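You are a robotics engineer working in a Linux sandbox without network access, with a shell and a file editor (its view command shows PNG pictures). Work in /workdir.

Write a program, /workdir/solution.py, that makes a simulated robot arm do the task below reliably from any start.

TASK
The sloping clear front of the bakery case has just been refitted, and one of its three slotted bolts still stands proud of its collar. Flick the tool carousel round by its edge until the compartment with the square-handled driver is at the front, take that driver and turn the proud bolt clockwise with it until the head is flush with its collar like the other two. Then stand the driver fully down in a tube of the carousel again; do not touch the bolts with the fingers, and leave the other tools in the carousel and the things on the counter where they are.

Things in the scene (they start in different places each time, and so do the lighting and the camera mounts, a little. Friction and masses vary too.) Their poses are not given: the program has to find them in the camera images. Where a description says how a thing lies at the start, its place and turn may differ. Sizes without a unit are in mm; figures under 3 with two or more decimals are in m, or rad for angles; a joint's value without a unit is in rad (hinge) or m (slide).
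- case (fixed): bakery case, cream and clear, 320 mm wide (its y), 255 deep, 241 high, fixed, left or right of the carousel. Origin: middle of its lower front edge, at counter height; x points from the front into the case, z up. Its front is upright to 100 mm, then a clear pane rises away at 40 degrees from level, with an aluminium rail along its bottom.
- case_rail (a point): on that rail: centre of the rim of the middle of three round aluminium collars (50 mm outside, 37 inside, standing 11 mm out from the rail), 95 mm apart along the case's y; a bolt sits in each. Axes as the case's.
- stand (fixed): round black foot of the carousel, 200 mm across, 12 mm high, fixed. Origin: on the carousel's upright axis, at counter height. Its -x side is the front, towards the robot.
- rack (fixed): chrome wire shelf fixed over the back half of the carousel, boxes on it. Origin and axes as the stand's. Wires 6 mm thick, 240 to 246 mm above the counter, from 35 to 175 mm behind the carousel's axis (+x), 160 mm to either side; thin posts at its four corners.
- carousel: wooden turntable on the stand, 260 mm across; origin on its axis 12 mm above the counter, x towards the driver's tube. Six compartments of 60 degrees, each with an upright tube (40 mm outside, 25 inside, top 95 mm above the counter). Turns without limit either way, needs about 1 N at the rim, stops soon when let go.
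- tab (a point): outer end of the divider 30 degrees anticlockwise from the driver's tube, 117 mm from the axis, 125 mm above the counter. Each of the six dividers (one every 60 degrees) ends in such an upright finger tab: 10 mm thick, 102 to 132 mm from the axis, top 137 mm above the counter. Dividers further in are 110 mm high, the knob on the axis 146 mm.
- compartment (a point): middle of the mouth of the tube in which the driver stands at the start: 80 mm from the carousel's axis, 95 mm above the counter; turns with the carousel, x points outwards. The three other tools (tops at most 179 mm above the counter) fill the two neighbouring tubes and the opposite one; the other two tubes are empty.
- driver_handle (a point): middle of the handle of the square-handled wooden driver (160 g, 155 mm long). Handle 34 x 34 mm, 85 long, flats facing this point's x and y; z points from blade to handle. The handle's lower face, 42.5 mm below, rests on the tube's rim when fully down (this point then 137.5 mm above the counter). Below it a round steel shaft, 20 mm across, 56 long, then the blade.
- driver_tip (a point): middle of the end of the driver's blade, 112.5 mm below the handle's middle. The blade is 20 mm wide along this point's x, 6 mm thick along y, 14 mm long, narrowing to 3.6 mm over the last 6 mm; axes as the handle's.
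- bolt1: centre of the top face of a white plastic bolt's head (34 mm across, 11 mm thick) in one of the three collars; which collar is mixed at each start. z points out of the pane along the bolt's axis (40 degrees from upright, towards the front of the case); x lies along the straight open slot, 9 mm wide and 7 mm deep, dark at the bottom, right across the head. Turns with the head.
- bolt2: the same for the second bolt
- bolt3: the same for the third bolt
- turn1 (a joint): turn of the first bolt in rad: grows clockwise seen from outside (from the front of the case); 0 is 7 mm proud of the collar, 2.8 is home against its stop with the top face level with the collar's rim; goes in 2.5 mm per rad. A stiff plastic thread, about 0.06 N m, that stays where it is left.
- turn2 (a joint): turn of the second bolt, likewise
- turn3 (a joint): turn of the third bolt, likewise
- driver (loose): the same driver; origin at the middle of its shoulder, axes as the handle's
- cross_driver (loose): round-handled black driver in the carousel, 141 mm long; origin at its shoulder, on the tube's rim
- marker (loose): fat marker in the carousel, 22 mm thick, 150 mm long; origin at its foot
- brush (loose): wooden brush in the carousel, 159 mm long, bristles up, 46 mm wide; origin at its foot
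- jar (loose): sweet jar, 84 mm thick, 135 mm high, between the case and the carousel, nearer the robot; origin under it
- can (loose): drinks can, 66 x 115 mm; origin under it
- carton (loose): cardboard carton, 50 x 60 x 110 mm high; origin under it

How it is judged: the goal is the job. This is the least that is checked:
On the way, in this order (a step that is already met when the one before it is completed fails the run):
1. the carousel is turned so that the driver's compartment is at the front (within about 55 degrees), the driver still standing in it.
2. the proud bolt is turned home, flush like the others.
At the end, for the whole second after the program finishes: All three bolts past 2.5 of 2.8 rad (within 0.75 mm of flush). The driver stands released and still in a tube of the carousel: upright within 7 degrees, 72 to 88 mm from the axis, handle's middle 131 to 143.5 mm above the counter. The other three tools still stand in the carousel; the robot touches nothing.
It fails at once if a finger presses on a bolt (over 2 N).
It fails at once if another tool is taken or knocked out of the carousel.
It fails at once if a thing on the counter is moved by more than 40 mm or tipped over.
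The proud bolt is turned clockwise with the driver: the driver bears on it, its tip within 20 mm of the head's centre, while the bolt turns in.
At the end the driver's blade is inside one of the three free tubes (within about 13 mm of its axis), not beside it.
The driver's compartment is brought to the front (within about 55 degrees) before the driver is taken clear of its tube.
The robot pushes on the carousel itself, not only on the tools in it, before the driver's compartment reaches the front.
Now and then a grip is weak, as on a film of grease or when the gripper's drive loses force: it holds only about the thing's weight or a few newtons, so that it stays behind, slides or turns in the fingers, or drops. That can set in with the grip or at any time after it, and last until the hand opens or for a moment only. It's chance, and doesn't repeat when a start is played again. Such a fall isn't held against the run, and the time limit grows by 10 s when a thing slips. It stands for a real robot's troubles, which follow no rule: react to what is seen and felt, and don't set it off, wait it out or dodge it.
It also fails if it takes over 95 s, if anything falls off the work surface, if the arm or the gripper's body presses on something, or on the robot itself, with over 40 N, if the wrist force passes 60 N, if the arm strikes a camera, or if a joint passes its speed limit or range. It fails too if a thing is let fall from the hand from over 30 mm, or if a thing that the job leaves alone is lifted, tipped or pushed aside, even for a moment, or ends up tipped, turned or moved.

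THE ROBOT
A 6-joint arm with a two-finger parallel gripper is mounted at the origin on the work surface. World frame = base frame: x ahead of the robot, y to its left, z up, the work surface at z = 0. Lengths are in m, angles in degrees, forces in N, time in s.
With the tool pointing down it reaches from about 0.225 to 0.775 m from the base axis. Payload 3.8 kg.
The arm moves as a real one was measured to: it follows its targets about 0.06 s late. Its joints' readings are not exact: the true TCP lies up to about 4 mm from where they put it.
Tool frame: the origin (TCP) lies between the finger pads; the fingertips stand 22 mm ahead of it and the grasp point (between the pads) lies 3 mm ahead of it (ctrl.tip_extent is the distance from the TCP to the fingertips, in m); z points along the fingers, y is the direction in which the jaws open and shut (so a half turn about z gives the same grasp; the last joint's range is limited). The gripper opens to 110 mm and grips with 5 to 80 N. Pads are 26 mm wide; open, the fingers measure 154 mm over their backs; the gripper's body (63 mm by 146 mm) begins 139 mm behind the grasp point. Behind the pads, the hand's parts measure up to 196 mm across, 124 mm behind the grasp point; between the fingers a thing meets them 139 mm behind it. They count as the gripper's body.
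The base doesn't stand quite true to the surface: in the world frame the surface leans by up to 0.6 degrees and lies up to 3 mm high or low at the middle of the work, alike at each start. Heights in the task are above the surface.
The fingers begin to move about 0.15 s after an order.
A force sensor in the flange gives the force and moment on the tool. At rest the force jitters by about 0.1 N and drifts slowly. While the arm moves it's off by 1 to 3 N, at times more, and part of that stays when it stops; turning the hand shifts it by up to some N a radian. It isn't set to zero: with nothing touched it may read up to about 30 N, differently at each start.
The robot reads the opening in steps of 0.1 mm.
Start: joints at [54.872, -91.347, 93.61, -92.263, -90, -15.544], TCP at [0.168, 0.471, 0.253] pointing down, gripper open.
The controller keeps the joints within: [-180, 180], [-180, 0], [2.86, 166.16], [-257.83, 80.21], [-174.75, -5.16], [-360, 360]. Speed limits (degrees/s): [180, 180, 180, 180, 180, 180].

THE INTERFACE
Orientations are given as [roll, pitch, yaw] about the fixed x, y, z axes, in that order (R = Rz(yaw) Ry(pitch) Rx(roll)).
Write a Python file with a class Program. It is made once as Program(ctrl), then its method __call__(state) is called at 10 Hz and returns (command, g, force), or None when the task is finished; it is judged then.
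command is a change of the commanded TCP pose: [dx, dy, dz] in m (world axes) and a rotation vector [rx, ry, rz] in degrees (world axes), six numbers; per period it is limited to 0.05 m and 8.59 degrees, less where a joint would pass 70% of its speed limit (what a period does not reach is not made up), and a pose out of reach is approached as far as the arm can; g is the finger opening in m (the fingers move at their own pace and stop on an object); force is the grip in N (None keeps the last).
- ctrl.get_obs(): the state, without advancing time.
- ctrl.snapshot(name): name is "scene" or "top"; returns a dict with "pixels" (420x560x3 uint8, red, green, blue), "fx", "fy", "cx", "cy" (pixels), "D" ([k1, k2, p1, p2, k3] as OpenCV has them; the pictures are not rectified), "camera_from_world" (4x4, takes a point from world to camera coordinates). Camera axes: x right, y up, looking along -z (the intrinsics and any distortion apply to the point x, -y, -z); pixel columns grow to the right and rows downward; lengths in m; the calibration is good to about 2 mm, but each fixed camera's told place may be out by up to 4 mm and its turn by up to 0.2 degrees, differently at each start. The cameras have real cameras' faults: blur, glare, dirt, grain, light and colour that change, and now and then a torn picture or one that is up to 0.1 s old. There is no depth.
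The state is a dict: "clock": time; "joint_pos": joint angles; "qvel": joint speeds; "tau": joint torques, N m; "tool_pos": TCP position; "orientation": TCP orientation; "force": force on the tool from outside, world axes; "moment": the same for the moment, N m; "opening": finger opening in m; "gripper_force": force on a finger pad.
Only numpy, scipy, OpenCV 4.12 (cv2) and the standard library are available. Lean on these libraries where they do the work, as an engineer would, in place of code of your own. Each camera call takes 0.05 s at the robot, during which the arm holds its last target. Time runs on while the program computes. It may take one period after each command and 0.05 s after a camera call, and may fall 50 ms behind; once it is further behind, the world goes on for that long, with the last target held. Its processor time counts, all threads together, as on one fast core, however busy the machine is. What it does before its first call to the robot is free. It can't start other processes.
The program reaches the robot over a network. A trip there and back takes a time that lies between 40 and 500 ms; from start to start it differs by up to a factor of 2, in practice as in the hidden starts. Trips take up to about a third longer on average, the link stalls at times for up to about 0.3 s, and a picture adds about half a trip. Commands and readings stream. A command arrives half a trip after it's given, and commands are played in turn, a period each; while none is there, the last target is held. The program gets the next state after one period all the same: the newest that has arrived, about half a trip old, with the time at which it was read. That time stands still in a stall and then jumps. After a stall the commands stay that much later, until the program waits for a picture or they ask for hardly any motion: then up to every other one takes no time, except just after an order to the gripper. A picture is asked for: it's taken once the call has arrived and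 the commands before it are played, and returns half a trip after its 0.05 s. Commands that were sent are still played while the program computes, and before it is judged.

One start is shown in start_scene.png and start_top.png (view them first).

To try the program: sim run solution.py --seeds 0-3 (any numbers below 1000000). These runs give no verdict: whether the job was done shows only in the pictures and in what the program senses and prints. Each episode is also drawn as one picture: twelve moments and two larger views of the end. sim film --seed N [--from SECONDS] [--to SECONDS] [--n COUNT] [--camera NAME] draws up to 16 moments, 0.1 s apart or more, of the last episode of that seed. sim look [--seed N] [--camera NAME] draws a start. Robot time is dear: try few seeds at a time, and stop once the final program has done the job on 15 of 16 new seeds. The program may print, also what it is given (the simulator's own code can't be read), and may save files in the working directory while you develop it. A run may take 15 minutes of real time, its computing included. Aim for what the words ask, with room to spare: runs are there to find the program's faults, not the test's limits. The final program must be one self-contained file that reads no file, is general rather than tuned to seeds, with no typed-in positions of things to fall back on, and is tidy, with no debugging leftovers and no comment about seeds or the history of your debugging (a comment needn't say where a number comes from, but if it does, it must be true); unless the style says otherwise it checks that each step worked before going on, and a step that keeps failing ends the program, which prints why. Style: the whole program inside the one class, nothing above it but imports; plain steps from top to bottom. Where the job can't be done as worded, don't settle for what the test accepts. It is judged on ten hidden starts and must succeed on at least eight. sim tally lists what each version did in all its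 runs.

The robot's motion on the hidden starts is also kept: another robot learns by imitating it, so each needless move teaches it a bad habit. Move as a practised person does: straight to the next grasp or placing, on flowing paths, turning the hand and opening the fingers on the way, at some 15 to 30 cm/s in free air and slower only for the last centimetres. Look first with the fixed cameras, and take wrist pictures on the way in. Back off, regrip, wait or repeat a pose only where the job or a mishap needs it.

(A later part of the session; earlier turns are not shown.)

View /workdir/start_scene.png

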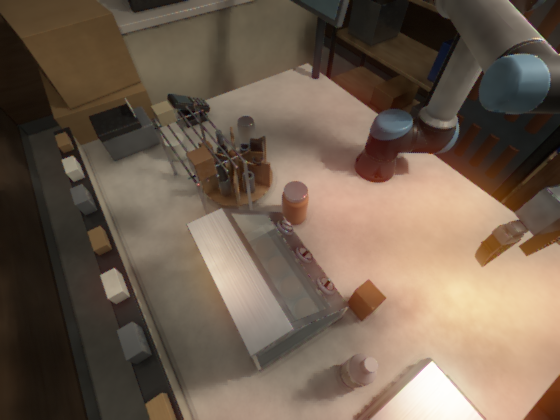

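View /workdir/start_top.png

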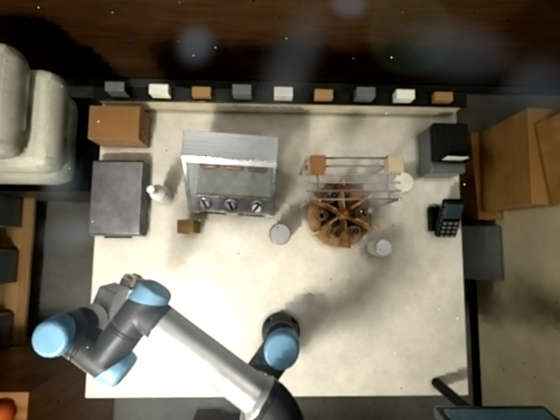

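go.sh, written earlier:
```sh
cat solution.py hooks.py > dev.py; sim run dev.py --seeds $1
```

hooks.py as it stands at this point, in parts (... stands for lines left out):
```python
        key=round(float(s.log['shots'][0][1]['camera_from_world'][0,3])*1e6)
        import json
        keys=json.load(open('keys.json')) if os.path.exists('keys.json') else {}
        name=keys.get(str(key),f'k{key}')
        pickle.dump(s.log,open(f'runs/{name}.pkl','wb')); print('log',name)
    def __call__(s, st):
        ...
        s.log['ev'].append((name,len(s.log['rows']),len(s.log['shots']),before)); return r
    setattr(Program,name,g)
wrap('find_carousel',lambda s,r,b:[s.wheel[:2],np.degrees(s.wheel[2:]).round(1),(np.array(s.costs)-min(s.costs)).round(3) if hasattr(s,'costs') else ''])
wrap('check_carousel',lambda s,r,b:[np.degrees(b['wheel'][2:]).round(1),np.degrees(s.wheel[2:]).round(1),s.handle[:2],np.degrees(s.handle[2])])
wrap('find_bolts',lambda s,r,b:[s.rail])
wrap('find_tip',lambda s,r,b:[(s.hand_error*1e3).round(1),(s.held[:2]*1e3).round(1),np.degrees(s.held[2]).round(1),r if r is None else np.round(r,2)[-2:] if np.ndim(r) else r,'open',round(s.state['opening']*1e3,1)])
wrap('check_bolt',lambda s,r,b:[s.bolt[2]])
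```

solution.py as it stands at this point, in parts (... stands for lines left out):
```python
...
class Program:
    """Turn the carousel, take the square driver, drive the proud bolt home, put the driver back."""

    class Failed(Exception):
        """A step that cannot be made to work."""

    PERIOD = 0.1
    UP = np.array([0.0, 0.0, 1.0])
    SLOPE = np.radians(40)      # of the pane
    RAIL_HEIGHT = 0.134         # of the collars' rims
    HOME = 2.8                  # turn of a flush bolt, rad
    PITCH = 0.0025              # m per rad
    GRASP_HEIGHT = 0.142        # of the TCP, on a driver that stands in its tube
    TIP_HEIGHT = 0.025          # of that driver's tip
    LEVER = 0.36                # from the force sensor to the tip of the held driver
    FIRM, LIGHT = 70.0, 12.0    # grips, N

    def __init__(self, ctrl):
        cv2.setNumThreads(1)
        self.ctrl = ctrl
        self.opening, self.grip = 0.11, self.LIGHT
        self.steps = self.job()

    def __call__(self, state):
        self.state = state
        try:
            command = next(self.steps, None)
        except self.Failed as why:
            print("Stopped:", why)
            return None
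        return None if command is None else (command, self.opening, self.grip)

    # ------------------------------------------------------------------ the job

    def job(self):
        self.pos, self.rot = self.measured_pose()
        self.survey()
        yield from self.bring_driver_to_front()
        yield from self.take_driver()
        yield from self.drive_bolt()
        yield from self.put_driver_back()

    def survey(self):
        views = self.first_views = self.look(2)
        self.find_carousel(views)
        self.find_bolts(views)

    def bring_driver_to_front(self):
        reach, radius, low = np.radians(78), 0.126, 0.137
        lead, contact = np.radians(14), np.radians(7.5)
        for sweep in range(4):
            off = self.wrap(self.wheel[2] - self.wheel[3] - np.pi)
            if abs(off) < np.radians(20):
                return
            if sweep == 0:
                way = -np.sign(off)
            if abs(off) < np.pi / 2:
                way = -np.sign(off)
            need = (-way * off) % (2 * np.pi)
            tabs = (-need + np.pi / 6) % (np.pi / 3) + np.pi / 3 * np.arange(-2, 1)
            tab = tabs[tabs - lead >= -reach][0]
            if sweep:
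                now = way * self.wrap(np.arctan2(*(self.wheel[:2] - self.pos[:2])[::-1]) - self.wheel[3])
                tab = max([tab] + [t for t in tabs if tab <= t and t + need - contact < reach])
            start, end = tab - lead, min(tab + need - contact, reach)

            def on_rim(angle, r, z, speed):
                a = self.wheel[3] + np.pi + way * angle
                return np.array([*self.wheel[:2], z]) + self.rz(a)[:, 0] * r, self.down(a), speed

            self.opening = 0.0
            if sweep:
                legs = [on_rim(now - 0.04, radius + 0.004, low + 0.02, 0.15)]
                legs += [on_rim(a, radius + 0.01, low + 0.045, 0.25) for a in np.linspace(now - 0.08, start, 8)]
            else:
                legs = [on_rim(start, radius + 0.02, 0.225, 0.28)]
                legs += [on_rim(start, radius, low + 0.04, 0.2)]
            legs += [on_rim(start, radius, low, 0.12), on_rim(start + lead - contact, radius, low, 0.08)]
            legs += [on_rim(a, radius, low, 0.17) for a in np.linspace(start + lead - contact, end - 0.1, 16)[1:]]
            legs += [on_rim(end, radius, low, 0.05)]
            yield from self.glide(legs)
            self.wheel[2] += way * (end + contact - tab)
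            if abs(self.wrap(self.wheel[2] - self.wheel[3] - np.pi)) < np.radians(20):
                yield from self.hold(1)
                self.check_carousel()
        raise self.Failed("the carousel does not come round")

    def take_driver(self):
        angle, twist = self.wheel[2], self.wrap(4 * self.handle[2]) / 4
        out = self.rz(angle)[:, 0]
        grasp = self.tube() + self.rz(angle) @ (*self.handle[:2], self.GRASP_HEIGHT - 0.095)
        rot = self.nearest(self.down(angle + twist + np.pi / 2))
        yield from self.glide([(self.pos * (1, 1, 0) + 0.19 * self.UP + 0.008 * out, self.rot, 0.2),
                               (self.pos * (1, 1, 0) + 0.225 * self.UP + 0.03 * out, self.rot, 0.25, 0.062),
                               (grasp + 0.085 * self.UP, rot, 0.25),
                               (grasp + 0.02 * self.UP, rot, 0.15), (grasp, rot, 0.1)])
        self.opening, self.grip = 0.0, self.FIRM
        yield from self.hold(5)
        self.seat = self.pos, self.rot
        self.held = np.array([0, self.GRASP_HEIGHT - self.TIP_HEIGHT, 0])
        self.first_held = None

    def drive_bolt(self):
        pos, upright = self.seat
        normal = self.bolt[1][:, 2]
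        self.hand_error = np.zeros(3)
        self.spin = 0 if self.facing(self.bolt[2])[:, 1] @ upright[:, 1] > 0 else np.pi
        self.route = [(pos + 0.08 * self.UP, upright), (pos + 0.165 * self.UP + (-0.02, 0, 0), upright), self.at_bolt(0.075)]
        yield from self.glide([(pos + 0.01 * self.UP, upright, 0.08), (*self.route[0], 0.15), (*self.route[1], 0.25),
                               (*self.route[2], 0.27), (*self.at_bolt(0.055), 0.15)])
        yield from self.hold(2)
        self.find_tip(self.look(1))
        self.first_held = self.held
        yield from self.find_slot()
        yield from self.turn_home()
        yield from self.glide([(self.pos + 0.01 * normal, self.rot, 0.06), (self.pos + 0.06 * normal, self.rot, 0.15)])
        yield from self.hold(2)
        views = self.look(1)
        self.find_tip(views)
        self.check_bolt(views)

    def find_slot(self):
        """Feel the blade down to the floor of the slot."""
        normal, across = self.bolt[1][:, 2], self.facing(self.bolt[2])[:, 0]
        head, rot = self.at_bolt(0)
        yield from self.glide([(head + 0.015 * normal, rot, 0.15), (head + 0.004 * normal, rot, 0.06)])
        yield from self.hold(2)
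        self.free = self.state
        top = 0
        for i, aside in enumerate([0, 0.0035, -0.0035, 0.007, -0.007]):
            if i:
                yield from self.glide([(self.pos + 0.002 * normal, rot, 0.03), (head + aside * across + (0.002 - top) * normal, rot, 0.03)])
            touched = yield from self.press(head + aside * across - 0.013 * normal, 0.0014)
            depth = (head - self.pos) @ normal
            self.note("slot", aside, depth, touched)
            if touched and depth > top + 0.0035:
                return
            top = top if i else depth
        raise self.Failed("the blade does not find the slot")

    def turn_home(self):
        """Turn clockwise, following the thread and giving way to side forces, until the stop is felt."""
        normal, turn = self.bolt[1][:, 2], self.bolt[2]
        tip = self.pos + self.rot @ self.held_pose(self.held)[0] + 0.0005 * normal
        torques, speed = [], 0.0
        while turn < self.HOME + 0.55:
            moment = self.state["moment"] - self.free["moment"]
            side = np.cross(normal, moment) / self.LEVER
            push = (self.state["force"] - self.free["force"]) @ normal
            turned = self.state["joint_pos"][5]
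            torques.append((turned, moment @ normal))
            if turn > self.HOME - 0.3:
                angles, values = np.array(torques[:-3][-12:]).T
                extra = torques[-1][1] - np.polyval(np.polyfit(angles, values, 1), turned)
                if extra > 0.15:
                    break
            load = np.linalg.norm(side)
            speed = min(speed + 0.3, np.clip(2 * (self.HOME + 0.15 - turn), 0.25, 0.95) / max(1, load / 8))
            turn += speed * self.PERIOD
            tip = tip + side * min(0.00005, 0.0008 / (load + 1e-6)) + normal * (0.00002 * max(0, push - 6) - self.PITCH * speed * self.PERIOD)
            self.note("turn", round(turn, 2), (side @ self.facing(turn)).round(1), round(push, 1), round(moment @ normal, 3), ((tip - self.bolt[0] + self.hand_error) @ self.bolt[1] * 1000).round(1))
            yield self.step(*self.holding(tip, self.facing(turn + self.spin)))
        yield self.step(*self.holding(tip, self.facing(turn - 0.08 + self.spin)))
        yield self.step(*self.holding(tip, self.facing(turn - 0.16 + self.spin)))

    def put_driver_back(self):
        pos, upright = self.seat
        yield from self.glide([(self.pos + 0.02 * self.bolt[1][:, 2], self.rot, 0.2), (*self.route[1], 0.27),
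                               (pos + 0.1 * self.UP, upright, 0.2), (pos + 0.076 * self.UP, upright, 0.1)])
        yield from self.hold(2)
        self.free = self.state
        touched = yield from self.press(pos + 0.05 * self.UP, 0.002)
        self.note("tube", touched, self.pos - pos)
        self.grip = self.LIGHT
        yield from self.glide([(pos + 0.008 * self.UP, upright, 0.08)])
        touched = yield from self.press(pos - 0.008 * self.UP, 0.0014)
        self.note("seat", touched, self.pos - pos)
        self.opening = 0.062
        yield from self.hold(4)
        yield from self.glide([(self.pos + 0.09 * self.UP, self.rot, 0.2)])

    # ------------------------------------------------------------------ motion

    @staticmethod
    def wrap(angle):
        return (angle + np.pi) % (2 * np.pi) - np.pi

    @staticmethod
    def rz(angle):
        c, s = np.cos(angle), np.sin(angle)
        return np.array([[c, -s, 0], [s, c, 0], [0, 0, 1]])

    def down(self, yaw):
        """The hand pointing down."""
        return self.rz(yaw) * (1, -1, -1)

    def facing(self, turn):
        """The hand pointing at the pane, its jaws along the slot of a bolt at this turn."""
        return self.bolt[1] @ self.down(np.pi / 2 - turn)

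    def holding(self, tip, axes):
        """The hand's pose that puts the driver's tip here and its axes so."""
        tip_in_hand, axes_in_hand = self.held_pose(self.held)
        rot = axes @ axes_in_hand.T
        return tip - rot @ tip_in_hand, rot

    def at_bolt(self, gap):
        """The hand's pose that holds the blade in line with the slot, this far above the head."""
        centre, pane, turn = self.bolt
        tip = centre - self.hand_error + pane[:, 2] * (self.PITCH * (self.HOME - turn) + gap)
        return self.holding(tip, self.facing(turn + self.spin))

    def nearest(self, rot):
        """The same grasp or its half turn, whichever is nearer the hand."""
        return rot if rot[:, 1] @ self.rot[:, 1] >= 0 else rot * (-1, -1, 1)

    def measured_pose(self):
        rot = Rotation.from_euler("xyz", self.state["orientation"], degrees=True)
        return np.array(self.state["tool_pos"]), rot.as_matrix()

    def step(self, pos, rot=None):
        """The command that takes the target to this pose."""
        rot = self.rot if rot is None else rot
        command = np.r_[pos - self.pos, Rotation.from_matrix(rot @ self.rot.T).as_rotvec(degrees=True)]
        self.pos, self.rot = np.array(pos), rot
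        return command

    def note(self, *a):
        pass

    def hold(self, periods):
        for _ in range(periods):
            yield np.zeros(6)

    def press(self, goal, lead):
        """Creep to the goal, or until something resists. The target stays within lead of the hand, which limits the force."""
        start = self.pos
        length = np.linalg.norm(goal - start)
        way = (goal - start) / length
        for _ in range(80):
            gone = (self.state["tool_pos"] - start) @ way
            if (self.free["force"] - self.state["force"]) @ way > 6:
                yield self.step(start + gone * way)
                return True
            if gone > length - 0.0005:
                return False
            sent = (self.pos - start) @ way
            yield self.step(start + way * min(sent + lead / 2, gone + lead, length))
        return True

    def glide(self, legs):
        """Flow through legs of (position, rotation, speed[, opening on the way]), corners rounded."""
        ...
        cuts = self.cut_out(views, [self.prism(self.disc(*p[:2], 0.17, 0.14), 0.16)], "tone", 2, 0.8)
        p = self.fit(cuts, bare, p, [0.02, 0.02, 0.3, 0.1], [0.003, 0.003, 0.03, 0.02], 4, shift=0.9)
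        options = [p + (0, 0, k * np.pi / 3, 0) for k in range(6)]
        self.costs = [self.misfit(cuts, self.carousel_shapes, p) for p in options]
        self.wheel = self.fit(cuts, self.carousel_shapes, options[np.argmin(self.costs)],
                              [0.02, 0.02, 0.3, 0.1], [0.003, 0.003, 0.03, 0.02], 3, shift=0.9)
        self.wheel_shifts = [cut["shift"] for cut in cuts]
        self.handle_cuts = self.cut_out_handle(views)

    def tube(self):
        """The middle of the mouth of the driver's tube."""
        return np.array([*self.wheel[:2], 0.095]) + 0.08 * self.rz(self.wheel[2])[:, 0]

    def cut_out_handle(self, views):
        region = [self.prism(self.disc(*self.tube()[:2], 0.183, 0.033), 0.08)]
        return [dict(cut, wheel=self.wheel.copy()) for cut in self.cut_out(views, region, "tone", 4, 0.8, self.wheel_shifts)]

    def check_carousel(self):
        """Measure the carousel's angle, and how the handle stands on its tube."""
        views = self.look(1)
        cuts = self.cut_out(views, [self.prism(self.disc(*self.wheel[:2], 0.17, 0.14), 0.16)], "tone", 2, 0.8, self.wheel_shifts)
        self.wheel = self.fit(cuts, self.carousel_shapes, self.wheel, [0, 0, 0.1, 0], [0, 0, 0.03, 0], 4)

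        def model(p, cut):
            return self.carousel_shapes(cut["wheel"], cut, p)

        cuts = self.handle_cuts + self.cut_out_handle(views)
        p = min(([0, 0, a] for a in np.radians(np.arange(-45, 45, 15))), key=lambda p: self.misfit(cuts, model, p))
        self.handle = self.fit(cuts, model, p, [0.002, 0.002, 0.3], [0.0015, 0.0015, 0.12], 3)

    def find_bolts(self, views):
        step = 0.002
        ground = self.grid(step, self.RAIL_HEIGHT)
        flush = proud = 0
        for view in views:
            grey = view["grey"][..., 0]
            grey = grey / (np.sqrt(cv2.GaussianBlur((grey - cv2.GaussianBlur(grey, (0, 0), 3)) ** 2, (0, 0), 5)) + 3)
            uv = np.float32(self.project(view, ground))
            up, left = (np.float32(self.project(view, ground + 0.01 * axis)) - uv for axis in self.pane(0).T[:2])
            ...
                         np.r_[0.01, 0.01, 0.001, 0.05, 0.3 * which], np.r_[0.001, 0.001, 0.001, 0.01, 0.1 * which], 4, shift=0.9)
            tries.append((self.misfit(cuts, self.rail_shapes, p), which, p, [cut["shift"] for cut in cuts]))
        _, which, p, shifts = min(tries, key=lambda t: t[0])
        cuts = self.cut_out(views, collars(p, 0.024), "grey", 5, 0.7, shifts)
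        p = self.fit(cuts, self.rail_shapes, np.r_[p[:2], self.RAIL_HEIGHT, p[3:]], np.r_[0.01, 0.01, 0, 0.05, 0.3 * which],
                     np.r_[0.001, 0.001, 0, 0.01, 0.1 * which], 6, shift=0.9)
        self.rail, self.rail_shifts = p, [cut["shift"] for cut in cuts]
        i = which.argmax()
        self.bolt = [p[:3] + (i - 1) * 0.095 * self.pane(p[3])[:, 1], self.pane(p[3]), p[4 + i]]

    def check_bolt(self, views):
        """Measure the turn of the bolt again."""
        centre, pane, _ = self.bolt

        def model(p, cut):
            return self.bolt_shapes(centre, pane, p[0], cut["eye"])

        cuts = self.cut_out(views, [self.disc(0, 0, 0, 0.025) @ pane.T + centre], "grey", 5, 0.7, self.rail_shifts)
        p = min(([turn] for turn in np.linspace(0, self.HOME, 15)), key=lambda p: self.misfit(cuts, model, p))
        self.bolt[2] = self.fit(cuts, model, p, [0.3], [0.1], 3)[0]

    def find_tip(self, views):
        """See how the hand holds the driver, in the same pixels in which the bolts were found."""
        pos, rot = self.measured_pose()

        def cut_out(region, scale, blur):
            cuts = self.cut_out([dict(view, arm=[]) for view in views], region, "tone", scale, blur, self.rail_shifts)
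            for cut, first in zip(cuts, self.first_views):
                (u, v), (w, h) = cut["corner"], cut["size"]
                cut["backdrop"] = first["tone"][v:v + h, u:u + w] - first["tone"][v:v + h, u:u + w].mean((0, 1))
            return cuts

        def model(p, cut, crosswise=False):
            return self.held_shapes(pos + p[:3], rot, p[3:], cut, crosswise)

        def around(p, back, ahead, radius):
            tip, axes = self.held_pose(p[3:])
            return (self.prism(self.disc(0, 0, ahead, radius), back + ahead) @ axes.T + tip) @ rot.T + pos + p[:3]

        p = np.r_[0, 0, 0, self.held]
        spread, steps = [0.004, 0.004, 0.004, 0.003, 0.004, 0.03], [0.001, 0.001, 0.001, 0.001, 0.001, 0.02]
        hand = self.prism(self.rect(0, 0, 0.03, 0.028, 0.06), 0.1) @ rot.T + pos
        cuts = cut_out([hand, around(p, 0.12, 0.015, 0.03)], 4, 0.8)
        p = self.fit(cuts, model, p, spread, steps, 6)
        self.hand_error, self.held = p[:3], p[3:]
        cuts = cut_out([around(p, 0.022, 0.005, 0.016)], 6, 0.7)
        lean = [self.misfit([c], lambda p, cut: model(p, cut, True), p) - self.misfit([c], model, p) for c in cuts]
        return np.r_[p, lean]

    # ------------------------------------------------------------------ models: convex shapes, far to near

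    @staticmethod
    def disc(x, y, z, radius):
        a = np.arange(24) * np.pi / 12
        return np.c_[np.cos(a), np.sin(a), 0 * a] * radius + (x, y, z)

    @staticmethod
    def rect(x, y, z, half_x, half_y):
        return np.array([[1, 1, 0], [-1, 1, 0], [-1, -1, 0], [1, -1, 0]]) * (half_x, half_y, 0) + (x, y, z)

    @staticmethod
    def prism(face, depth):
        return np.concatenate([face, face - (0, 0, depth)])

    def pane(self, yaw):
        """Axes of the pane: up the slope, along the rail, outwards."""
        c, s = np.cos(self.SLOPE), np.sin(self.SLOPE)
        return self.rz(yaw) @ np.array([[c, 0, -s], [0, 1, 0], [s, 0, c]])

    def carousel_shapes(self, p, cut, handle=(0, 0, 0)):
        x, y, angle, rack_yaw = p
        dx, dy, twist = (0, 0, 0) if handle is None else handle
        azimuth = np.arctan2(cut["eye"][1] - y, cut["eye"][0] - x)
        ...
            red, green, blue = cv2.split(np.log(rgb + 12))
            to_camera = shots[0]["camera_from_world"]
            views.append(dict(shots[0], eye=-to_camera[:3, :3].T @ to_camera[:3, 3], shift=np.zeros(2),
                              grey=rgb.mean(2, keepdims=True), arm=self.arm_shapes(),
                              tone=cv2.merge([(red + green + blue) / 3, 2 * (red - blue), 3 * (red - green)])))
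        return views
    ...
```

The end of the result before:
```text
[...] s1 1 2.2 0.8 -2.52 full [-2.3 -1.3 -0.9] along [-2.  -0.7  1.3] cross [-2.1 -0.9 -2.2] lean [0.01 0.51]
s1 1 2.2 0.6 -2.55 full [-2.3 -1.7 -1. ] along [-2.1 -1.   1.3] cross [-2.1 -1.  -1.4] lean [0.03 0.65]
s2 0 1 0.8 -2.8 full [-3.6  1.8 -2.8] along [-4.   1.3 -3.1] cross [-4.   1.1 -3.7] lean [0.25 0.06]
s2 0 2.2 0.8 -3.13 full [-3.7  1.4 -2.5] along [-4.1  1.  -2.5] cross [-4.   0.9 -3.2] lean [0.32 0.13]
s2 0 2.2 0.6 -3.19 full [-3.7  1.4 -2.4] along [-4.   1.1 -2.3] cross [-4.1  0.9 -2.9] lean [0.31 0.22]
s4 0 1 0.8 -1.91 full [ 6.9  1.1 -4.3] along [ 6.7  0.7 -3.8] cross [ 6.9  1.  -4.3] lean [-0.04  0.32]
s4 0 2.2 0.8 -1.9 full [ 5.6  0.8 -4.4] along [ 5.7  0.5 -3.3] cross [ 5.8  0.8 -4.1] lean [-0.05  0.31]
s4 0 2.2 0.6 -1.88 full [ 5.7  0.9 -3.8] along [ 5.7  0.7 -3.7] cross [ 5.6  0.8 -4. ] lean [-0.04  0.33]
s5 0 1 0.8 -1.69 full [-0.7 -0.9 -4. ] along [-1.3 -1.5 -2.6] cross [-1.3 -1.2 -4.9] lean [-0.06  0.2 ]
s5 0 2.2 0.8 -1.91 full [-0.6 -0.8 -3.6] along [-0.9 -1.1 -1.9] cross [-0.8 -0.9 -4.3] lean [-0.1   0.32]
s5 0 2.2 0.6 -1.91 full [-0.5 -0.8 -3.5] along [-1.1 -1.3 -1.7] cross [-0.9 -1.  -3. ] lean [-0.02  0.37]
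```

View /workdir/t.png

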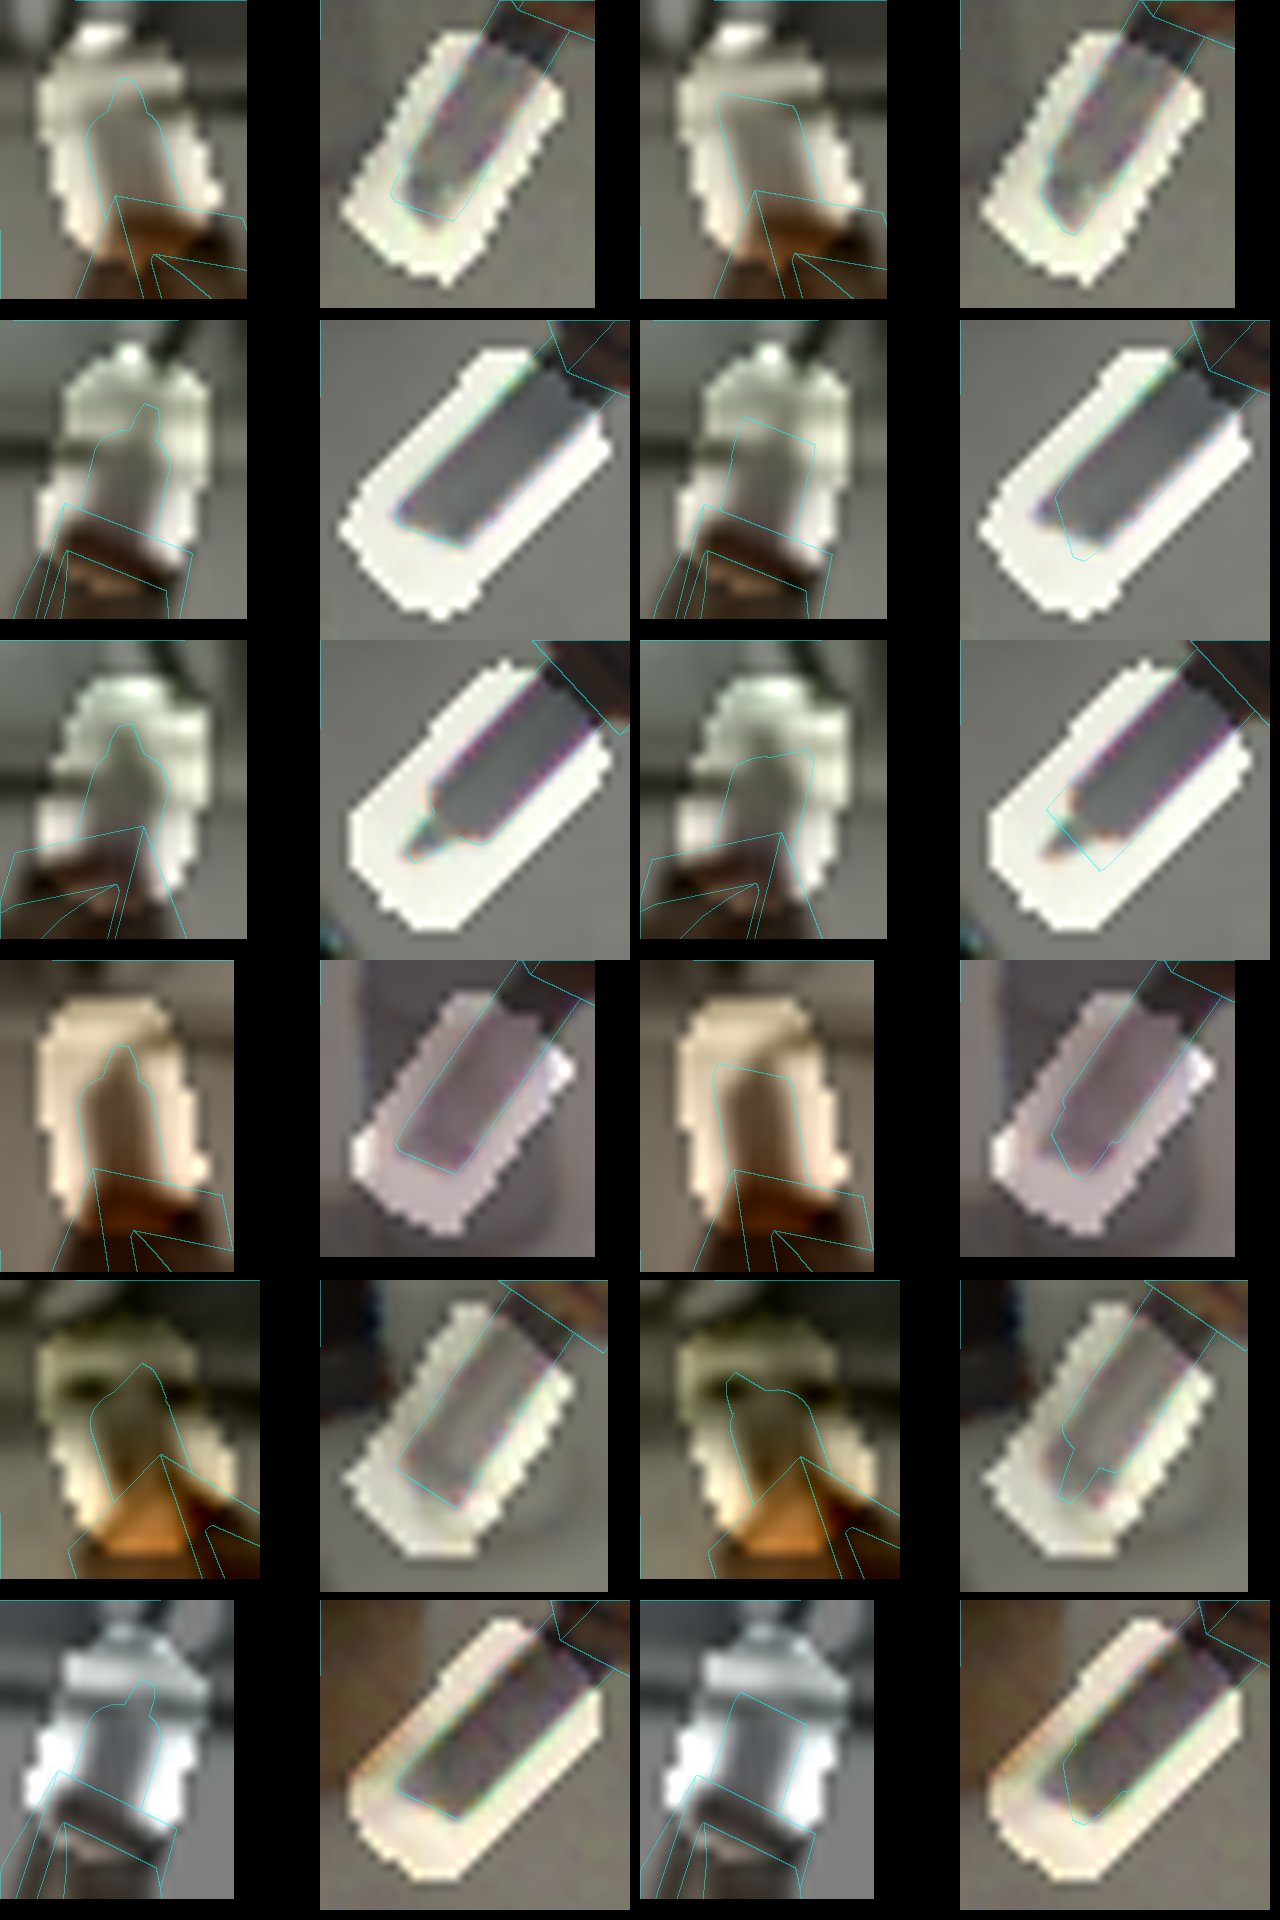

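```bash
cd /workdir; python3 - <<'E'
s=open('solution.py').read()
def rep(a,b,n=1):
    global s
    assert s.count(a)>=1,a
    s=s.replace(a,b)
def between(a,b,new):
    global s
    i=s.index(a); j=s.index(b,i); s=s[:i]+new+s[j:]
between('    class Failed','    # ------------------------------------------------------------------ motion','''    class Failed(Exception):
        """A step cannot be made to work."""

    class Lost(Exception):
        """The driver has left the fingers."""

    PERIOD = 0.1
    UP = np.array([0.0, 0.0, 1.0])
    SLOPE = np.radians(40)      # of the pane
    RAIL_HEIGHT = 0.134         # of the collars' rims
    HOME = 2.8                  # turn of a flush bolt, rad
    PITCH = 0.0025              # m per rad
    TIP_HEIGHT = 0.025          # of the driver's tip when it stands in a tube
    REACH = 0.117               # from the TCP to that tip, in a good grasp
    LEVER = 0.36                # from the force sensor to that tip
    FIRM, LIGHT = 70.0, 12.0    # grips, N; in the light one the driver slides before anything is strained
    OPEN = 0.062                # clears the handle, and the tools beside it

    def __init__(self, ctrl):
        cv2.setNumThreads(1)
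        self.ctrl = ctrl
        self.opening, self.grip = 0.11, self.LIGHT
        self.carrying = False
        self.steps = self.job()

    def __call__(self, state):
        self.state = state
        try:
            command = next(self.steps, None)
        except self.Failed as why:
            print("Stopped:", why)
            return None
        return None if command is None else (command, self.opening, self.grip)

    # ------------------------------------------------------------------ the job

    def job(self):
        self.pos, self.rot = self.measured_pose()
        self.survey()
        yield from self.bring_driver_to_front()
        for _ in range(4):
            try:
                yield from self.take_driver()
                yield from self.drive_bolt()
                yield from self.put_driver_back()
            except self.Lost:
                print("The driver slipped out of the fingers.")
            yield from self.let_go()
            if not self.check_carousel():
                raise self.Failed("the driver does not stand in its tube")
            if self.flush():
                print("Done: the bolt is flush and the driver stands in its tube.")
                return
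        raise self.Failed("the bolt is still proud after four grasps of the driver")

    def survey(self):
        """Find the carousel and the proud bolt."""
        for _ in range(3):
            self.first_views = self.look(2)
            if self.find_carousel(self.first_views) and self.find_bolts(self.first_views):
                return
        raise self.Failed("the carousel or the bolts cannot be made out")

    def bring_driver_to_front(self):
        """Push a tab round the front with the shut fingers. Angles count from the front, the way it turns."""
        limit = np.radians(78)                          # further round, the hand would meet the rack
        lead, contact = np.radians(14), np.radians(9)   # from fingers to tab, coming down and pushing
        radius, low = 0.126, 0.137

        def off_front():
            return self.wrap(self.wheel[2] - self.wheel[3] - np.pi)

        def on_rim(angle, outwards, upwards, speed):
            a = self.wheel[3] + np.pi + way * angle
            return np.array([*self.wheel[:2], low + upwards]) + self.rz(a)[:, 0] * (radius + outwards), self.down(a), speed

        self.opening = 0.0
        for sweep in range(4):
            way, need = -np.sign(off_front()), abs(off_front())
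            tabs = (np.pi / 6 - need) % (np.pi / 3) + np.pi / 3 * np.arange(-2, 1)
            tabs = tabs[tabs - lead >= -limit]
            tab = max([tabs[0], *tabs[tabs + need - contact <= limit]]) if sweep else tabs[0]
            start, end = tab - lead, min(tab + need - contact, limit)
            if sweep:
                here = way * self.wrap(np.arctan2(*(self.wheel[:2] - self.pos[:2])[::-1]) - self.wheel[3])
                legs = [on_rim(here - 0.04, 0.004, 0.025, 0.15)]
                legs += [on_rim(a, 0.01, 0.045, 0.25) for a in np.linspace(here - 0.08, start, 8)]
            else:
                legs = [on_rim(start, 0.02, 0.088, 0.28), on_rim(start, 0, 0.04, 0.2)]
            legs += [on_rim(start, 0, 0, 0.12), on_rim(tab - contact, 0, 0, 0.06)]
            legs += [on_rim(a, 0, 0, 0.17) for a in np.linspace(tab - contact, end - 0.08, 16)[1:]]
            yield from self.glide(legs + [on_rim(end, 0, 0, 0.05)])
            self.wheel[2] += way * (end + contact - tab)
            if abs(off_front()) < np.radians(20):
                yield from self.settle()
                self.check_carousel()
                if abs(off_front()) < np.radians(28):
                    return
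        raise self.Failed("the carousel does not come round")

    def take_driver(self):
        """Close on the pair of the handle's flats that face the most nearly outwards and inwards."""
        axes, twist = self.rz(self.wheel[2]), self.wrap(4 * self.handle[2]) / 4
        grasp = self.tube(self.TIP_HEIGHT + self.REACH) + axes @ (*self.handle[:2], 0)
        rot = self.nearest(self.down(self.wheel[2] + twist + np.pi / 2))
        legs = []
        if self.pos[2] < 0.19:
            legs = [(self.pos * (1, 1, 0) + axes @ (0.008, 0, 0.19), self.rot, 0.2),
                    (self.pos * (1, 1, 0) + axes @ (0.03, 0, 0.225), self.rot, 0.25, self.OPEN)]
        yield from self.glide(legs + [(grasp + 0.085 * self.UP, rot, 0.25), (grasp + 0.02 * self.UP, rot, 0.15), (grasp, rot, 0.1)])
        for _ in range(3):
            self.opening, self.grip = 0.0, self.FIRM
            yield from self.await_fingers()
            self.carrying = True
            if self.state["opening"] < 0.0355:
                self.held, self.first_held, self.slipped = np.array([0, self.REACH, 0]), None, False
                self.seat, self.seat_joints = (self.pos, self.rot), self.state["joint_pos"]
                return
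            # caught across its corners: let go and turn the jaws by an eighth
            self.opening, self.carrying = self.OPEN, False
            yield from self.await_fingers()
            eighth = -np.copysign(np.pi / 4, twist)
            twist += eighth
            yield from self.glide([(self.pos, self.rz(eighth) @ self.rot, 0.1)])
        raise self.Failed("the fingers do not get the handle by its flats")

    def drive_bolt(self):
        """Carry the driver over and turn the bolt home. Ends early, above the bolt, if the grasp must be renewed."""
        pos, rot = self.seat
        normal = self.bolt[1][:, 2]
        self.hand_error, self.spin, self.crosswise = np.zeros(3), 0.0, False
        if self.facing(self.bolt[2])[:, 1] @ rot[:, 1] < 0:
            self.spin = np.pi
        yield from self.glide([(pos + 0.01 * self.UP, rot, 0.08), (pos + 0.08 * self.UP, rot, 0.15), (pos + (-0.02, 0, 0.165), rot, 0.25),
                               (*self.at_bolt(0.08), 0.27), (*self.at_bolt(0.06), 0.15)])
        yield from self.settle()
        self.find_tip(self.look(1))
        if self.crosswise and not self.slipped:
            self.spin -= np.pi / 2
            yield from self.glide([(*self.at_bolt(0.05), 0.15)])
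            yield from self.settle()
            self.find_tip(self.look(1))
        for _ in range(3):
            if self.flush() or self.slipped:
                return
            if (yield from self.find_slot()):
                yield from self.turn_home()
            yield from self.glide([(self.pos + 0.01 * normal, self.rot, 0.06), (self.pos + 0.065 * normal, self.rot, 0.18)])
            yield from self.settle()
            views = self.look(1)
            self.find_tip(views)
            self.check_bolt(views)

    def find_slot(self):
        """Feel the blade down to the floor of the slot; if it lands on the head, try to either side."""
        normal, across = self.bolt[1][:, 2], self.facing(self.bolt[2])[:, 0]
        head, rot = self.at_bolt(0)
        yield from self.glide([(head + 0.016 * normal, rot, 0.15), (head + 0.004 * normal, rot, 0.06)])
        yield from self.settle()
        self.free = self.state
        top = 0.0
        for aside in (0, 0.0035, -0.0035, 0.007, -0.007):
            if aside:
                yield from self.glide([(self.pos + 0.002 * normal, rot, 0.04), (head + aside * across + (0.002 - top) * normal, rot, 0.04)])
            touched = yield from self.press(head + aside * across - 0.013 * normal, 0.0016)
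            depth = (head - self.pos) @ normal
            self.note("slot", aside, depth, touched)
            if not touched:     # the driver gave way in the fingers
                self.slipped = True
                return False
            if depth > top + 0.0035:
                return True
            top = top if aside else depth
        return False

    def turn_home(self):
        """Turn clockwise, following the thread and giving way to side forces, until the stop is felt."""
        normal, turn = self.bolt[1][:, 2], self.bolt[2]
        tip = self.pos + self.rot @ self.held_pose(self.held)[0] + 0.0007 * normal
        torques, speed, clock = [], 0.0, None
        while turn < self.HOME + 0.55:
            moment = self.state["moment"] - self.free["moment"]
            side = np.cross(normal, moment) / self.LEVER
            load = np.linalg.norm(side) + 1e-6
            push = (self.state["force"] - self.free["force"]) @ normal
            if self.state["clock"] != clock:
                clock = self.state["clock"]
                tip = tip + side / load * np.clip(6e-5 * (load - 1.5), 0, 0.0008) + normal * 2e-5 * max(0, push - 6)
                torques.append((self.state["joint_pos"][5], moment @ normal))
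            if turn > self.HOME - 0.1 and len(torques) > 8:
                # the reading drifts as the wrist turns; the stop is a rise above that drift
                drift = np.polyfit(*np.transpose(torques[-16:-4]), 1)
                if torques[-1][1] - np.polyval(drift, torques[-1][0]) > 0.12:
                    break
            speed = min(speed + 0.3, np.clip(2.5 * (self.HOME + 0.2 - turn), 0.3, 1.0) / max(1, load / 8))
            turn += speed * self.PERIOD
            tip = tip - normal * self.PITCH * speed * self.PERIOD
            yield self.step(*self.holding(tip, self.facing(turn + self.spin)))
        self.note("turned", turn, ((tip - self.bolt[0] + self.hand_error) @ self.bolt[1] * 1000).round(1))
        for ease in (0.07, 0.14):
            yield self.step(*self.holding(tip, self.facing(turn - ease + self.spin)))

    def put_driver_back(self):
        """Return to where the driver was taken, unwinding the wrist, and feel it down into the tube."""
        pos, upright = self.seat
        foot = pos + upright @ self.held_pose(self.first_held)[0]
        joints = np.radians(self.state["joint_pos"] - self.seat_joints)
        unwind = self.rz((joints[0] - joints[5]) / 2)

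        def over_tube(height, aside=0):
            """The pose for the tip at this height above the rim."""
            return self.holding(foot + aside + (0.07 + height) * self.UP, upright)

        start = self.pos + 0.015 * self.bolt[1][:, 2]
        high, rot = over_tube(0.095, np.array([-0.02, 0, 0]))
        halfway = Rotation.from_matrix([self.rot @ unwind, rot @ unwind.T]).mean().as_matrix()
        yield from self.glide([(start, self.rot, 0.2), ((start + high) / 2, halfway, 0.27), (high, rot, 0.27),
                               (*over_tube(0.03), 0.2), (*over_tube(0.006), 0.1)])
        yield from self.settle()
        self.free = self.state
        rings = [r * self.rz(a)[:, 0] for r, n in ((0.003, 6), (0.0065, 10)) for a in np.arange(n) * 2 * np.pi / n]
        for i, aside in enumerate([np.zeros(3)] + [upright @ offset for offset in rings]):
            if i:
                yield from self.glide([(self.pos + 0.003 * self.UP, rot, 0.05), (over_tube(stopped + 0.003, aside)[0], rot, 0.05)])
            if not (yield from self.press(over_tube(-0.021, aside)[0], 0.003)):
                break
            stopped = self.pos[2] - over_tube(0)[0][2]
            self.note("rim", aside, stopped)
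        else:
            raise self.Failed("the driver does not go into its tube")
        self.grip = self.LIGHT
        yield from self.glide([(*over_tube(-0.065, aside), 0.09)])
        touched = yield from self.press(over_tube(-0.078, aside)[0], 0.002)
        self.note("seat", touched, self.pos[2] - over_tube(-0.07)[0][2])

    def let_go(self):
        """Open, and draw the hand up clear of the handle."""
        self.opening, self.carrying = self.OPEN, False
        yield from self.await_fingers()
        if self.pos[2] < 0.22:
            yield from self.glide([(self.pos + (0.23 - self.pos[2]) * self.UP, self.rot, 0.2)])
        yield from self.settle()

    def flush(self):
        return self.bolt[2] > self.HOME - 0.15

''')
rep('''        rot = self.rot if rot is None else rot
''','''        if self.carrying and self.state["opening"] < 0.024:
            raise self.Lost
        rot = self.rot if rot is None else rot
''')
between('    def hold(','    def press','''    def settle(self):
        """Wait for the arm to arrive. What the controller cut from the commands on the way is made up."""
        for _ in range(2):
            for _ in range(12):
                pos, rot = self.measured_pose()
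                if np.linalg.norm(pos - self.pos) < 0.0008 and np.abs(rot - self.rot).max() < 0.006:
                    return
                yield self.step(self.pos)
            goal, self.pos, self.rot = (self.pos, self.rot, 0.1), pos, rot
            yield from self.glide([goal])
        raise self.Failed("the arm does not arrive where it is sent")

    def await_fingers(self):
        """Wait until the fingers have moved and stopped."""
        first = last = self.state["opening"]
        for _ in range(10):
            clock = self.state["clock"]
            yield self.step(self.pos)
            now = self.state["opening"]
            stopped = self.state["clock"] != clock and abs(now - last) < 0.002 and abs(now - first) > 0.004
            if stopped or abs(now - self.opening) < 0.012:
                return
            last = now

''')
rep('''        self.costs = [self.misfit(cuts, self.carousel_shapes, p) for p in options]
        self.wheel = self.fit(cuts, self.carousel_shapes, options[np.argmin(self.costs)],
                              [0.02, 0.02, 0.3, 0.1], [0.003, 0.003, 0.03, 0.02], 3, shift=0.9)
''','''        costs = np.array([self.misfit(cuts, self.carousel_shapes, p) for p in options])
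        self.doubt = np.roll(costs, -costs.argmin())
        self.wheel = self.fit(cuts, self.carousel_shapes, options[costs.argmin()],
                              [0.02, 0.02, 0.3, 0.1], [0.003, 0.003, 0.03, 0.02], 3, shift=0.9)
        self.note("wheel", self.doubt.min(), (self.doubt - self.doubt.min()).round(3))
''')
rep('''        self.handle_cuts = self.cut_out_handle(views)
''','''        self.handle_cuts = self.cut_out_handle(views)
        return True
''')
between('    def tube(','    def cut_out_handle','''    def tube(self, height):
        """A point on the axis of the driver's tube."""
        return np.array([*self.wheel[:2], height]) + 0.08 * self.rz(self.wheel[2])[:, 0]

''')
rep('*self.tube()[:2], 0.183, 0.033','*self.tube(0.183), 0.033')
between('    def check_carousel','    def find_bolts','''    def check_carousel(self):
        """Measure the carousel's angle and the handle's place and twist. Tells whether the handle is there."""
        views = self.look(1)
        cuts = self.cut_out(views, [self.prism(self.disc(*self.wheel[:2], 0.17, 0.14), 0.16)], "tone", 2, 0.8, self.wheel_shifts)
        p = min((self.wheel + (0, 0, a, 0) for a in np.radians([0, -6, 6, -12, 12, -20, 20])),
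                key=lambda p: self.misfit(cuts, self.carousel_shapes, p))
        self.wheel = self.fit(cuts, self.carousel_shapes, p, [0, 0, 0.1, 0], [0, 0, 0.03, 0], 3)

        def model(p, cut):
            return self.carousel_shapes(cut["wheel"], cut, p)

        now = self.cut_out_handle(views)
        cuts, self.handle_cuts = self.handle_cuts + now, []
        p = min(([0, 0, a] for a in np.radians(np.arange(-45, 45, 15))), key=lambda p: self.misfit(cuts, model, p))
        self.handle = self.fit(cuts, model, p, [0.002, 0.002, 0.3], [0.0015, 0.0015, 0.12], 3)
        self.gain = [self.misfit([c], model, self.handle) - self.misfit([c], lambda p, cut: model(None, cut), self.handle) for c in now]
        self.seen = [c["mask"].sum() for c in now]
        return True

''')
rep('''        self.bolt = [p[:3] + (i - 1) * 0.095 * self.pane(p[3])[:, 1], self.pane(p[3]), p[4 + i]]
''','''        self.bolt = [p[:3] + (i - 1) * 0.095 * self.pane(p[3])[:, 1], self.pane(p[3]), p[4 + i]]
        self.note("bolts", np.round([t[0] for t in tries], 2), self.misfit(cuts, self.rail_shapes, p))
        return True
''')
rep('collars(p, 0.024), "grey", 5, 0.7','collars(p, 0.024), "light", 5, 0.65')
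rep('''pane.T + centre], "grey", 5, 0.7''','''pane.T + centre], "light", 5, 0.65''')
rep('''grey=rgb.mean(2, keepdims=True),''','''grey=rgb.mean(2, keepdims=True), light=100 * (rgb / 255) ** 2.2,''')
between('    def find_tip','    # ------------------------------------------------------------------ models','''    def find_tip(self, views):
        """See how the hand holds the driver, in the same pictures' terms as the bolts, so that the cameras' errors cancel."""
        pos, rot = self.measured_pose()

        def cut_out(region, scale, blur):
            cuts = self.cut_out([dict(view, arm=[]) for view in views], region, "light", scale, blur, self.rail_shifts)
            for cut, first in zip(cuts, self.first_views):
                (u, v), (w, h) = cut["corner"], cut["size"]
                behind = first["light"][v:v + h, u:u + w]
                behind = behind * np.median((cut["image"] + 2) / (behind + 2), axis=(0, 1))
                cut["backdrop"] = behind - behind.mean((0, 1))
            return cuts

        def along(p, cut):
            return self.held_shapes(pos + p[:3], rot, p[3:], cut, False)

        def across(p, cut):
            return self.held_shapes(pos + p[:3], rot, p[3:], cut, True)

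        def near_tip(p, back, ahead, radius):
            tip, axes = self.held_pose(p[3:])
            return (self.prism(self.disc(0, 0, ahead, radius), back + ahead) @ axes.T + tip) @ rot.T + pos + p[:3]

        # the parameters: the hand's error in the pictures, then the driver's offset, reach and tilt in the hand
        p = np.r_[self.hand_error, self.held]
        cuts = cut_out([near_tip(np.r_[0, 0, 0, 0, 0.17, tilt], 0.2, 0, 0.03) for tilt in np.linspace(-1.2, 1.2, 11)], 2, 1.3)
        for _ in range(3):
            options = [p] + [np.r_[p[:5], tilt] for tilt in np.linspace(-1.2, 1.2, 16)]
            options += [np.r_[p[:4], reach, p[5]] for reach in self.REACH + 0.011 * np.array([-3, -2, -1, 1, 2, 3, 4, 5])]
            best = np.argmin([self.misfit(cuts, along, option) for option in options])
            if best == 0:
                break
            p = options[best]
        hand = self.prism(self.rect(0, 0, 0.03, 0.028, 0.06), 0.1) @ rot.T + pos
        cuts = cut_out([hand, near_tip(p, 0.12, 0.015, 0.03)], 4, 0.7)
        p = self.fit(cuts, along, p, [0.004, 0.004, 0.004, 0.004, 0.005, 0.05], [0.001] * 5 + [0.02], 6)
        cuts = cut_out([near_tip(p, 0.045, 0.01, 0.018)], 6, 0.65)
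        fits = [self.fit(cuts, model, p, [0.001, 0.001, 0.001, 0, 0.003, 0], [0.001, 0.001, 0.001, 0, 0.001, 0], 3) for model in (along, across)]
        self.lean = self.misfit(cuts, across, fits[1]) - self.misfit(cuts, along, fits[0])
        self.crosswise = bool(self.lean < 0)
        p = fits[self.crosswise]
        self.quality = self.misfit(cuts, (along, across)[self.crosswise], p)

        moved = np.abs(p[3:] - self.held) > (0.01, 0.012, 0.14)
        self.slipped = self.slipped or moved.any()
        if self.first_held is None:
            self.first_held = self.held if self.slipped else p[3:]
        self.hand_error, self.held = p[:3], p[3:]

''')
open('solution.py','w').write(s)
h=open('hooks.py').read()
h=h.replace("r if r is None else np.round(r,2)[-2:] if np.ndim(r) else r","'lean',round(s.lean,2),'q',round(s.quality,2),s.slipped").replace("np.degrees(s.handle[2])])","np.degrees(s.handle[2]),'gain',np.round(s.gain,2),np.array(s.seen)])")
h=h.replace("name=keys.get(str(key),f'k{key}')","name=f'k{abs(key)%10000}'")
open('hooks.py','w').write(h)
E
sh go.sh 0-3
```

```text
seed 0: ran (33.27 s, 2.3 s of it while the program computed)
  peaks (forces smoothed over 0.04 s; joint_speed as a share of its limit): {'wrist_N': 21.78, 'joint_speed': 0.56}
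  printed:
    0.0 wheel -0.6021 [0.    0.076 0.067 0.09  0.062 0.075]
    0.0 find_carousel 0.60s [0.4872 0.2685] [36.3 -5.3] 
    0.0 bolts [-0.92 -1.5  -0.96] -1.7583
    0.0 find_bolts 0.51s [ 0.5164 -0.1557  0.134   0.0479  2.8     0.2277  2.8   ]
    6.3 check_carousel 0.33s [171.7  -5.3] [172.9  -5.3] [-0.0012 -0.0002] -46.4913 gain [-0.2  -0.52] [168 923]
    12.5 find_tip 0.43s [ 0.1 -2.1  1.1] [ -1.6 115.1] -0.7 lean -0.21 q -2.77 False open 32.2
    14.7 find_tip 0.49s [-2.6 -1.7  4.1] [ -2.7 118.3] 0.5 lean -0.34 q -2.57 False open 32.2
    17.5 slot 0 0.0055 True
    21.2 turned 3.1169 [ 2.2  1.8 -5.4]
    22.3 find_tip 0.29s [-2.8 -2.3  2.9] [ -2.7 116.8] -0.3 lean -0.34 q -2.41 False open 32.2
    22.3 check_bolt 0.02s 2.8111
    30.0 seat True -0.0021
    31.4 check_carousel 0.24s [172.9  -5.3] [172.4  -5.3] [0.0008 0.0002] 33.0124 gain [-0.12 -0.37] [ 52 532]
    Done: the bolt is flush and the driver stands in its tube.
    log k8911
seed 1: ran (35.51 s, 1.62 s of it while the program computed)
  peaks (forces smoothed over 0.04 s; joint_speed as a share of its limit): {'wrist_N': 22.53, 'joint_speed': 0.67}
  printed:
    0.0 wheel -0.6811 [0.    0.103 0.064 0.083 0.079 0.11 ]
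    0.0 find_carousel 0.56s [ 0.533  -0.2667] [324.   5.] 
    0.0 bolts [-0.41 -1.08 -0.41] -1.3177
    0.0 find_bolts 0.57s [ 0.5657  0.1955  0.134  -0.0184  2.8     0.4245  2.8   ]
    7.5 check_carousel 0.29s [188.   5.] [187.5   5. ] [0.0006 0.0017] 30.481 gain [-0.13  0.  ] [240   0]
    13.7 find_tip 0.54s [ 0.6  0.8 -3.2] [ -1.5 114.9] 1.9 lean 0.52 q -2.96 False open 32.5
    16.9 slot 0 0.0073 True
    20.1 turned 3.0261 [ 1.1 -2.8 -6.6]
    21.2 find_tip 0.83s [-0.7  1.1  0.5] [ -1.3 118.1] -0.1 lean 0.6 q -2.65 False open 32.5
    21.2 check_bolt 0.03s 2.7913
    27.7 rim [0. 0. 0.] -0.0179
    28.6 rim [-0.0018  0.0024  0.    ] -0.0175
    29.6 rim [0.0011 0.0028 0.    ] -0.018
    32.6 seat True -0.0034
    33.8 check_carousel 0.20s [187.5   5. ] [184.   5.] [-0.0041 -0.0015] 45.8287 gain [-0.16 -0.37] [108 509]
    Done: the bolt is flush and the driver stands in its tube.
    log k5507
seed 2: ran (31.15 s, 1.77 s of it while the program computed)
  peaks (forces smoothed over 0.04 s; joint_speed as a share of its limit): {'wrist_N': 17.48, 'joint_speed': 0.57}
  printed:
    0.0 wheel -0.7007 [0.    0.119 0.06  0.08  0.042 0.118]
    0.0 find_carousel 0.56s [0.5071 0.0958] [48.7 -4.4] 
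    0.0 bolts [-0.77 -1.45 -0.81] -1.8793
    0.0 find_bolts 0.49s [ 0.5465 -0.3371  0.134  -0.0884  2.8     0.4576  2.8   ]
    6.1 check_carousel 0.29s [172.6  -4.4] [171.   -4.4] [-0.0012  0.0007] -14.7434 gain [-0.16 -0.61] [285 777]
    12.1 find_tip 0.35s [-3.7 -2.6  0.4] [ -4.  114.4] 1.3 lean 0.27 q -2.33 False open 31.9
    15.3 slot 0 0.0065 True
    18.7 turned 3.0953 [-1.2 -0.5 -6.2]
    19.8 find_tip 0.31s [-6.  -1.3  2.6] [ -4.2 116.2] 0.2 lean 0.1 q -2.01 False open 31.9
    19.8 check_bolt 0.02s 2.7845
    28.1 seat False -0.008
    29.4 check_carousel 0.19s [171.   -4.4] [171.   -4.4] [0.0006 0.004 ] -13.276 gain [ 0.   -0.73] [ 10 595]
    Done: the bolt is flush and the driver stands in its tube.
    log k1744
seed 3: ran (35.83 s, 2.12 s of it while the program computed)
  peaks (forces smoothed over 0.04 s; joint_speed as a share of its limit): {'wrist_N': 12.08, 'joint_speed': 0.7}
  printed:
    0.0 wheel -0.6615 [0.    0.132 0.074 0.139 0.067 0.097]
    0.0 find_carousel 0.50s [ 0.5509 -0.2695] [336.   1.] 
    0.0 bolts [-0.71 -1.47 -0.7 ] -1.7418
    0.0 find_bolts 0.57s [ 0.5757  0.1725  0.134  -0.0652  2.8     0.6615  2.8   ]
    10.5 check_carousel 0.23s [181.   1.] [183.1   1. ] [-0.0002 -0.0013] -32.2032 gain [ 0.   -0.47] [  0 524]
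    16.9 find_tip 0.69s [-2.4 -0.4 -2.2] [ -2.9 117.1] -0.7 lean 0.59 q -2.2 False open 32.9
    20.2 slot 0 0.0073 True
    23.1 turned 3.0066 [-0.6 -1.6 -7. ]
    24.2 find_tip 0.38s [-4.3  0.2  2.1] [ -4.2 119.9] 0.7 lean 0.42 q -1.86 False open 32.9
    24.2 check_bolt 0.02s 2.8115
    33.0 seat True -0.003
    34.2 check_carousel 0.20s [183.1   1. ] [183.7   1. ] [ 0.0006 -0.0001] -31.947 gain [-0.14 -0.44] [ 72 503]
    Done: the bolt is flush and the driver stands in its tube.
    log k5942
seed 0 drawn, picture: /workdir/pics/film_26_0.png
seed 1 drawn, picture: /workdir/pics/film_26_1.png
seed 2 drawn, picture: /workdir/pics/film_26_2.png
seed 3 drawn, picture: /workdir/pics/film_26_3.png
4 run
```

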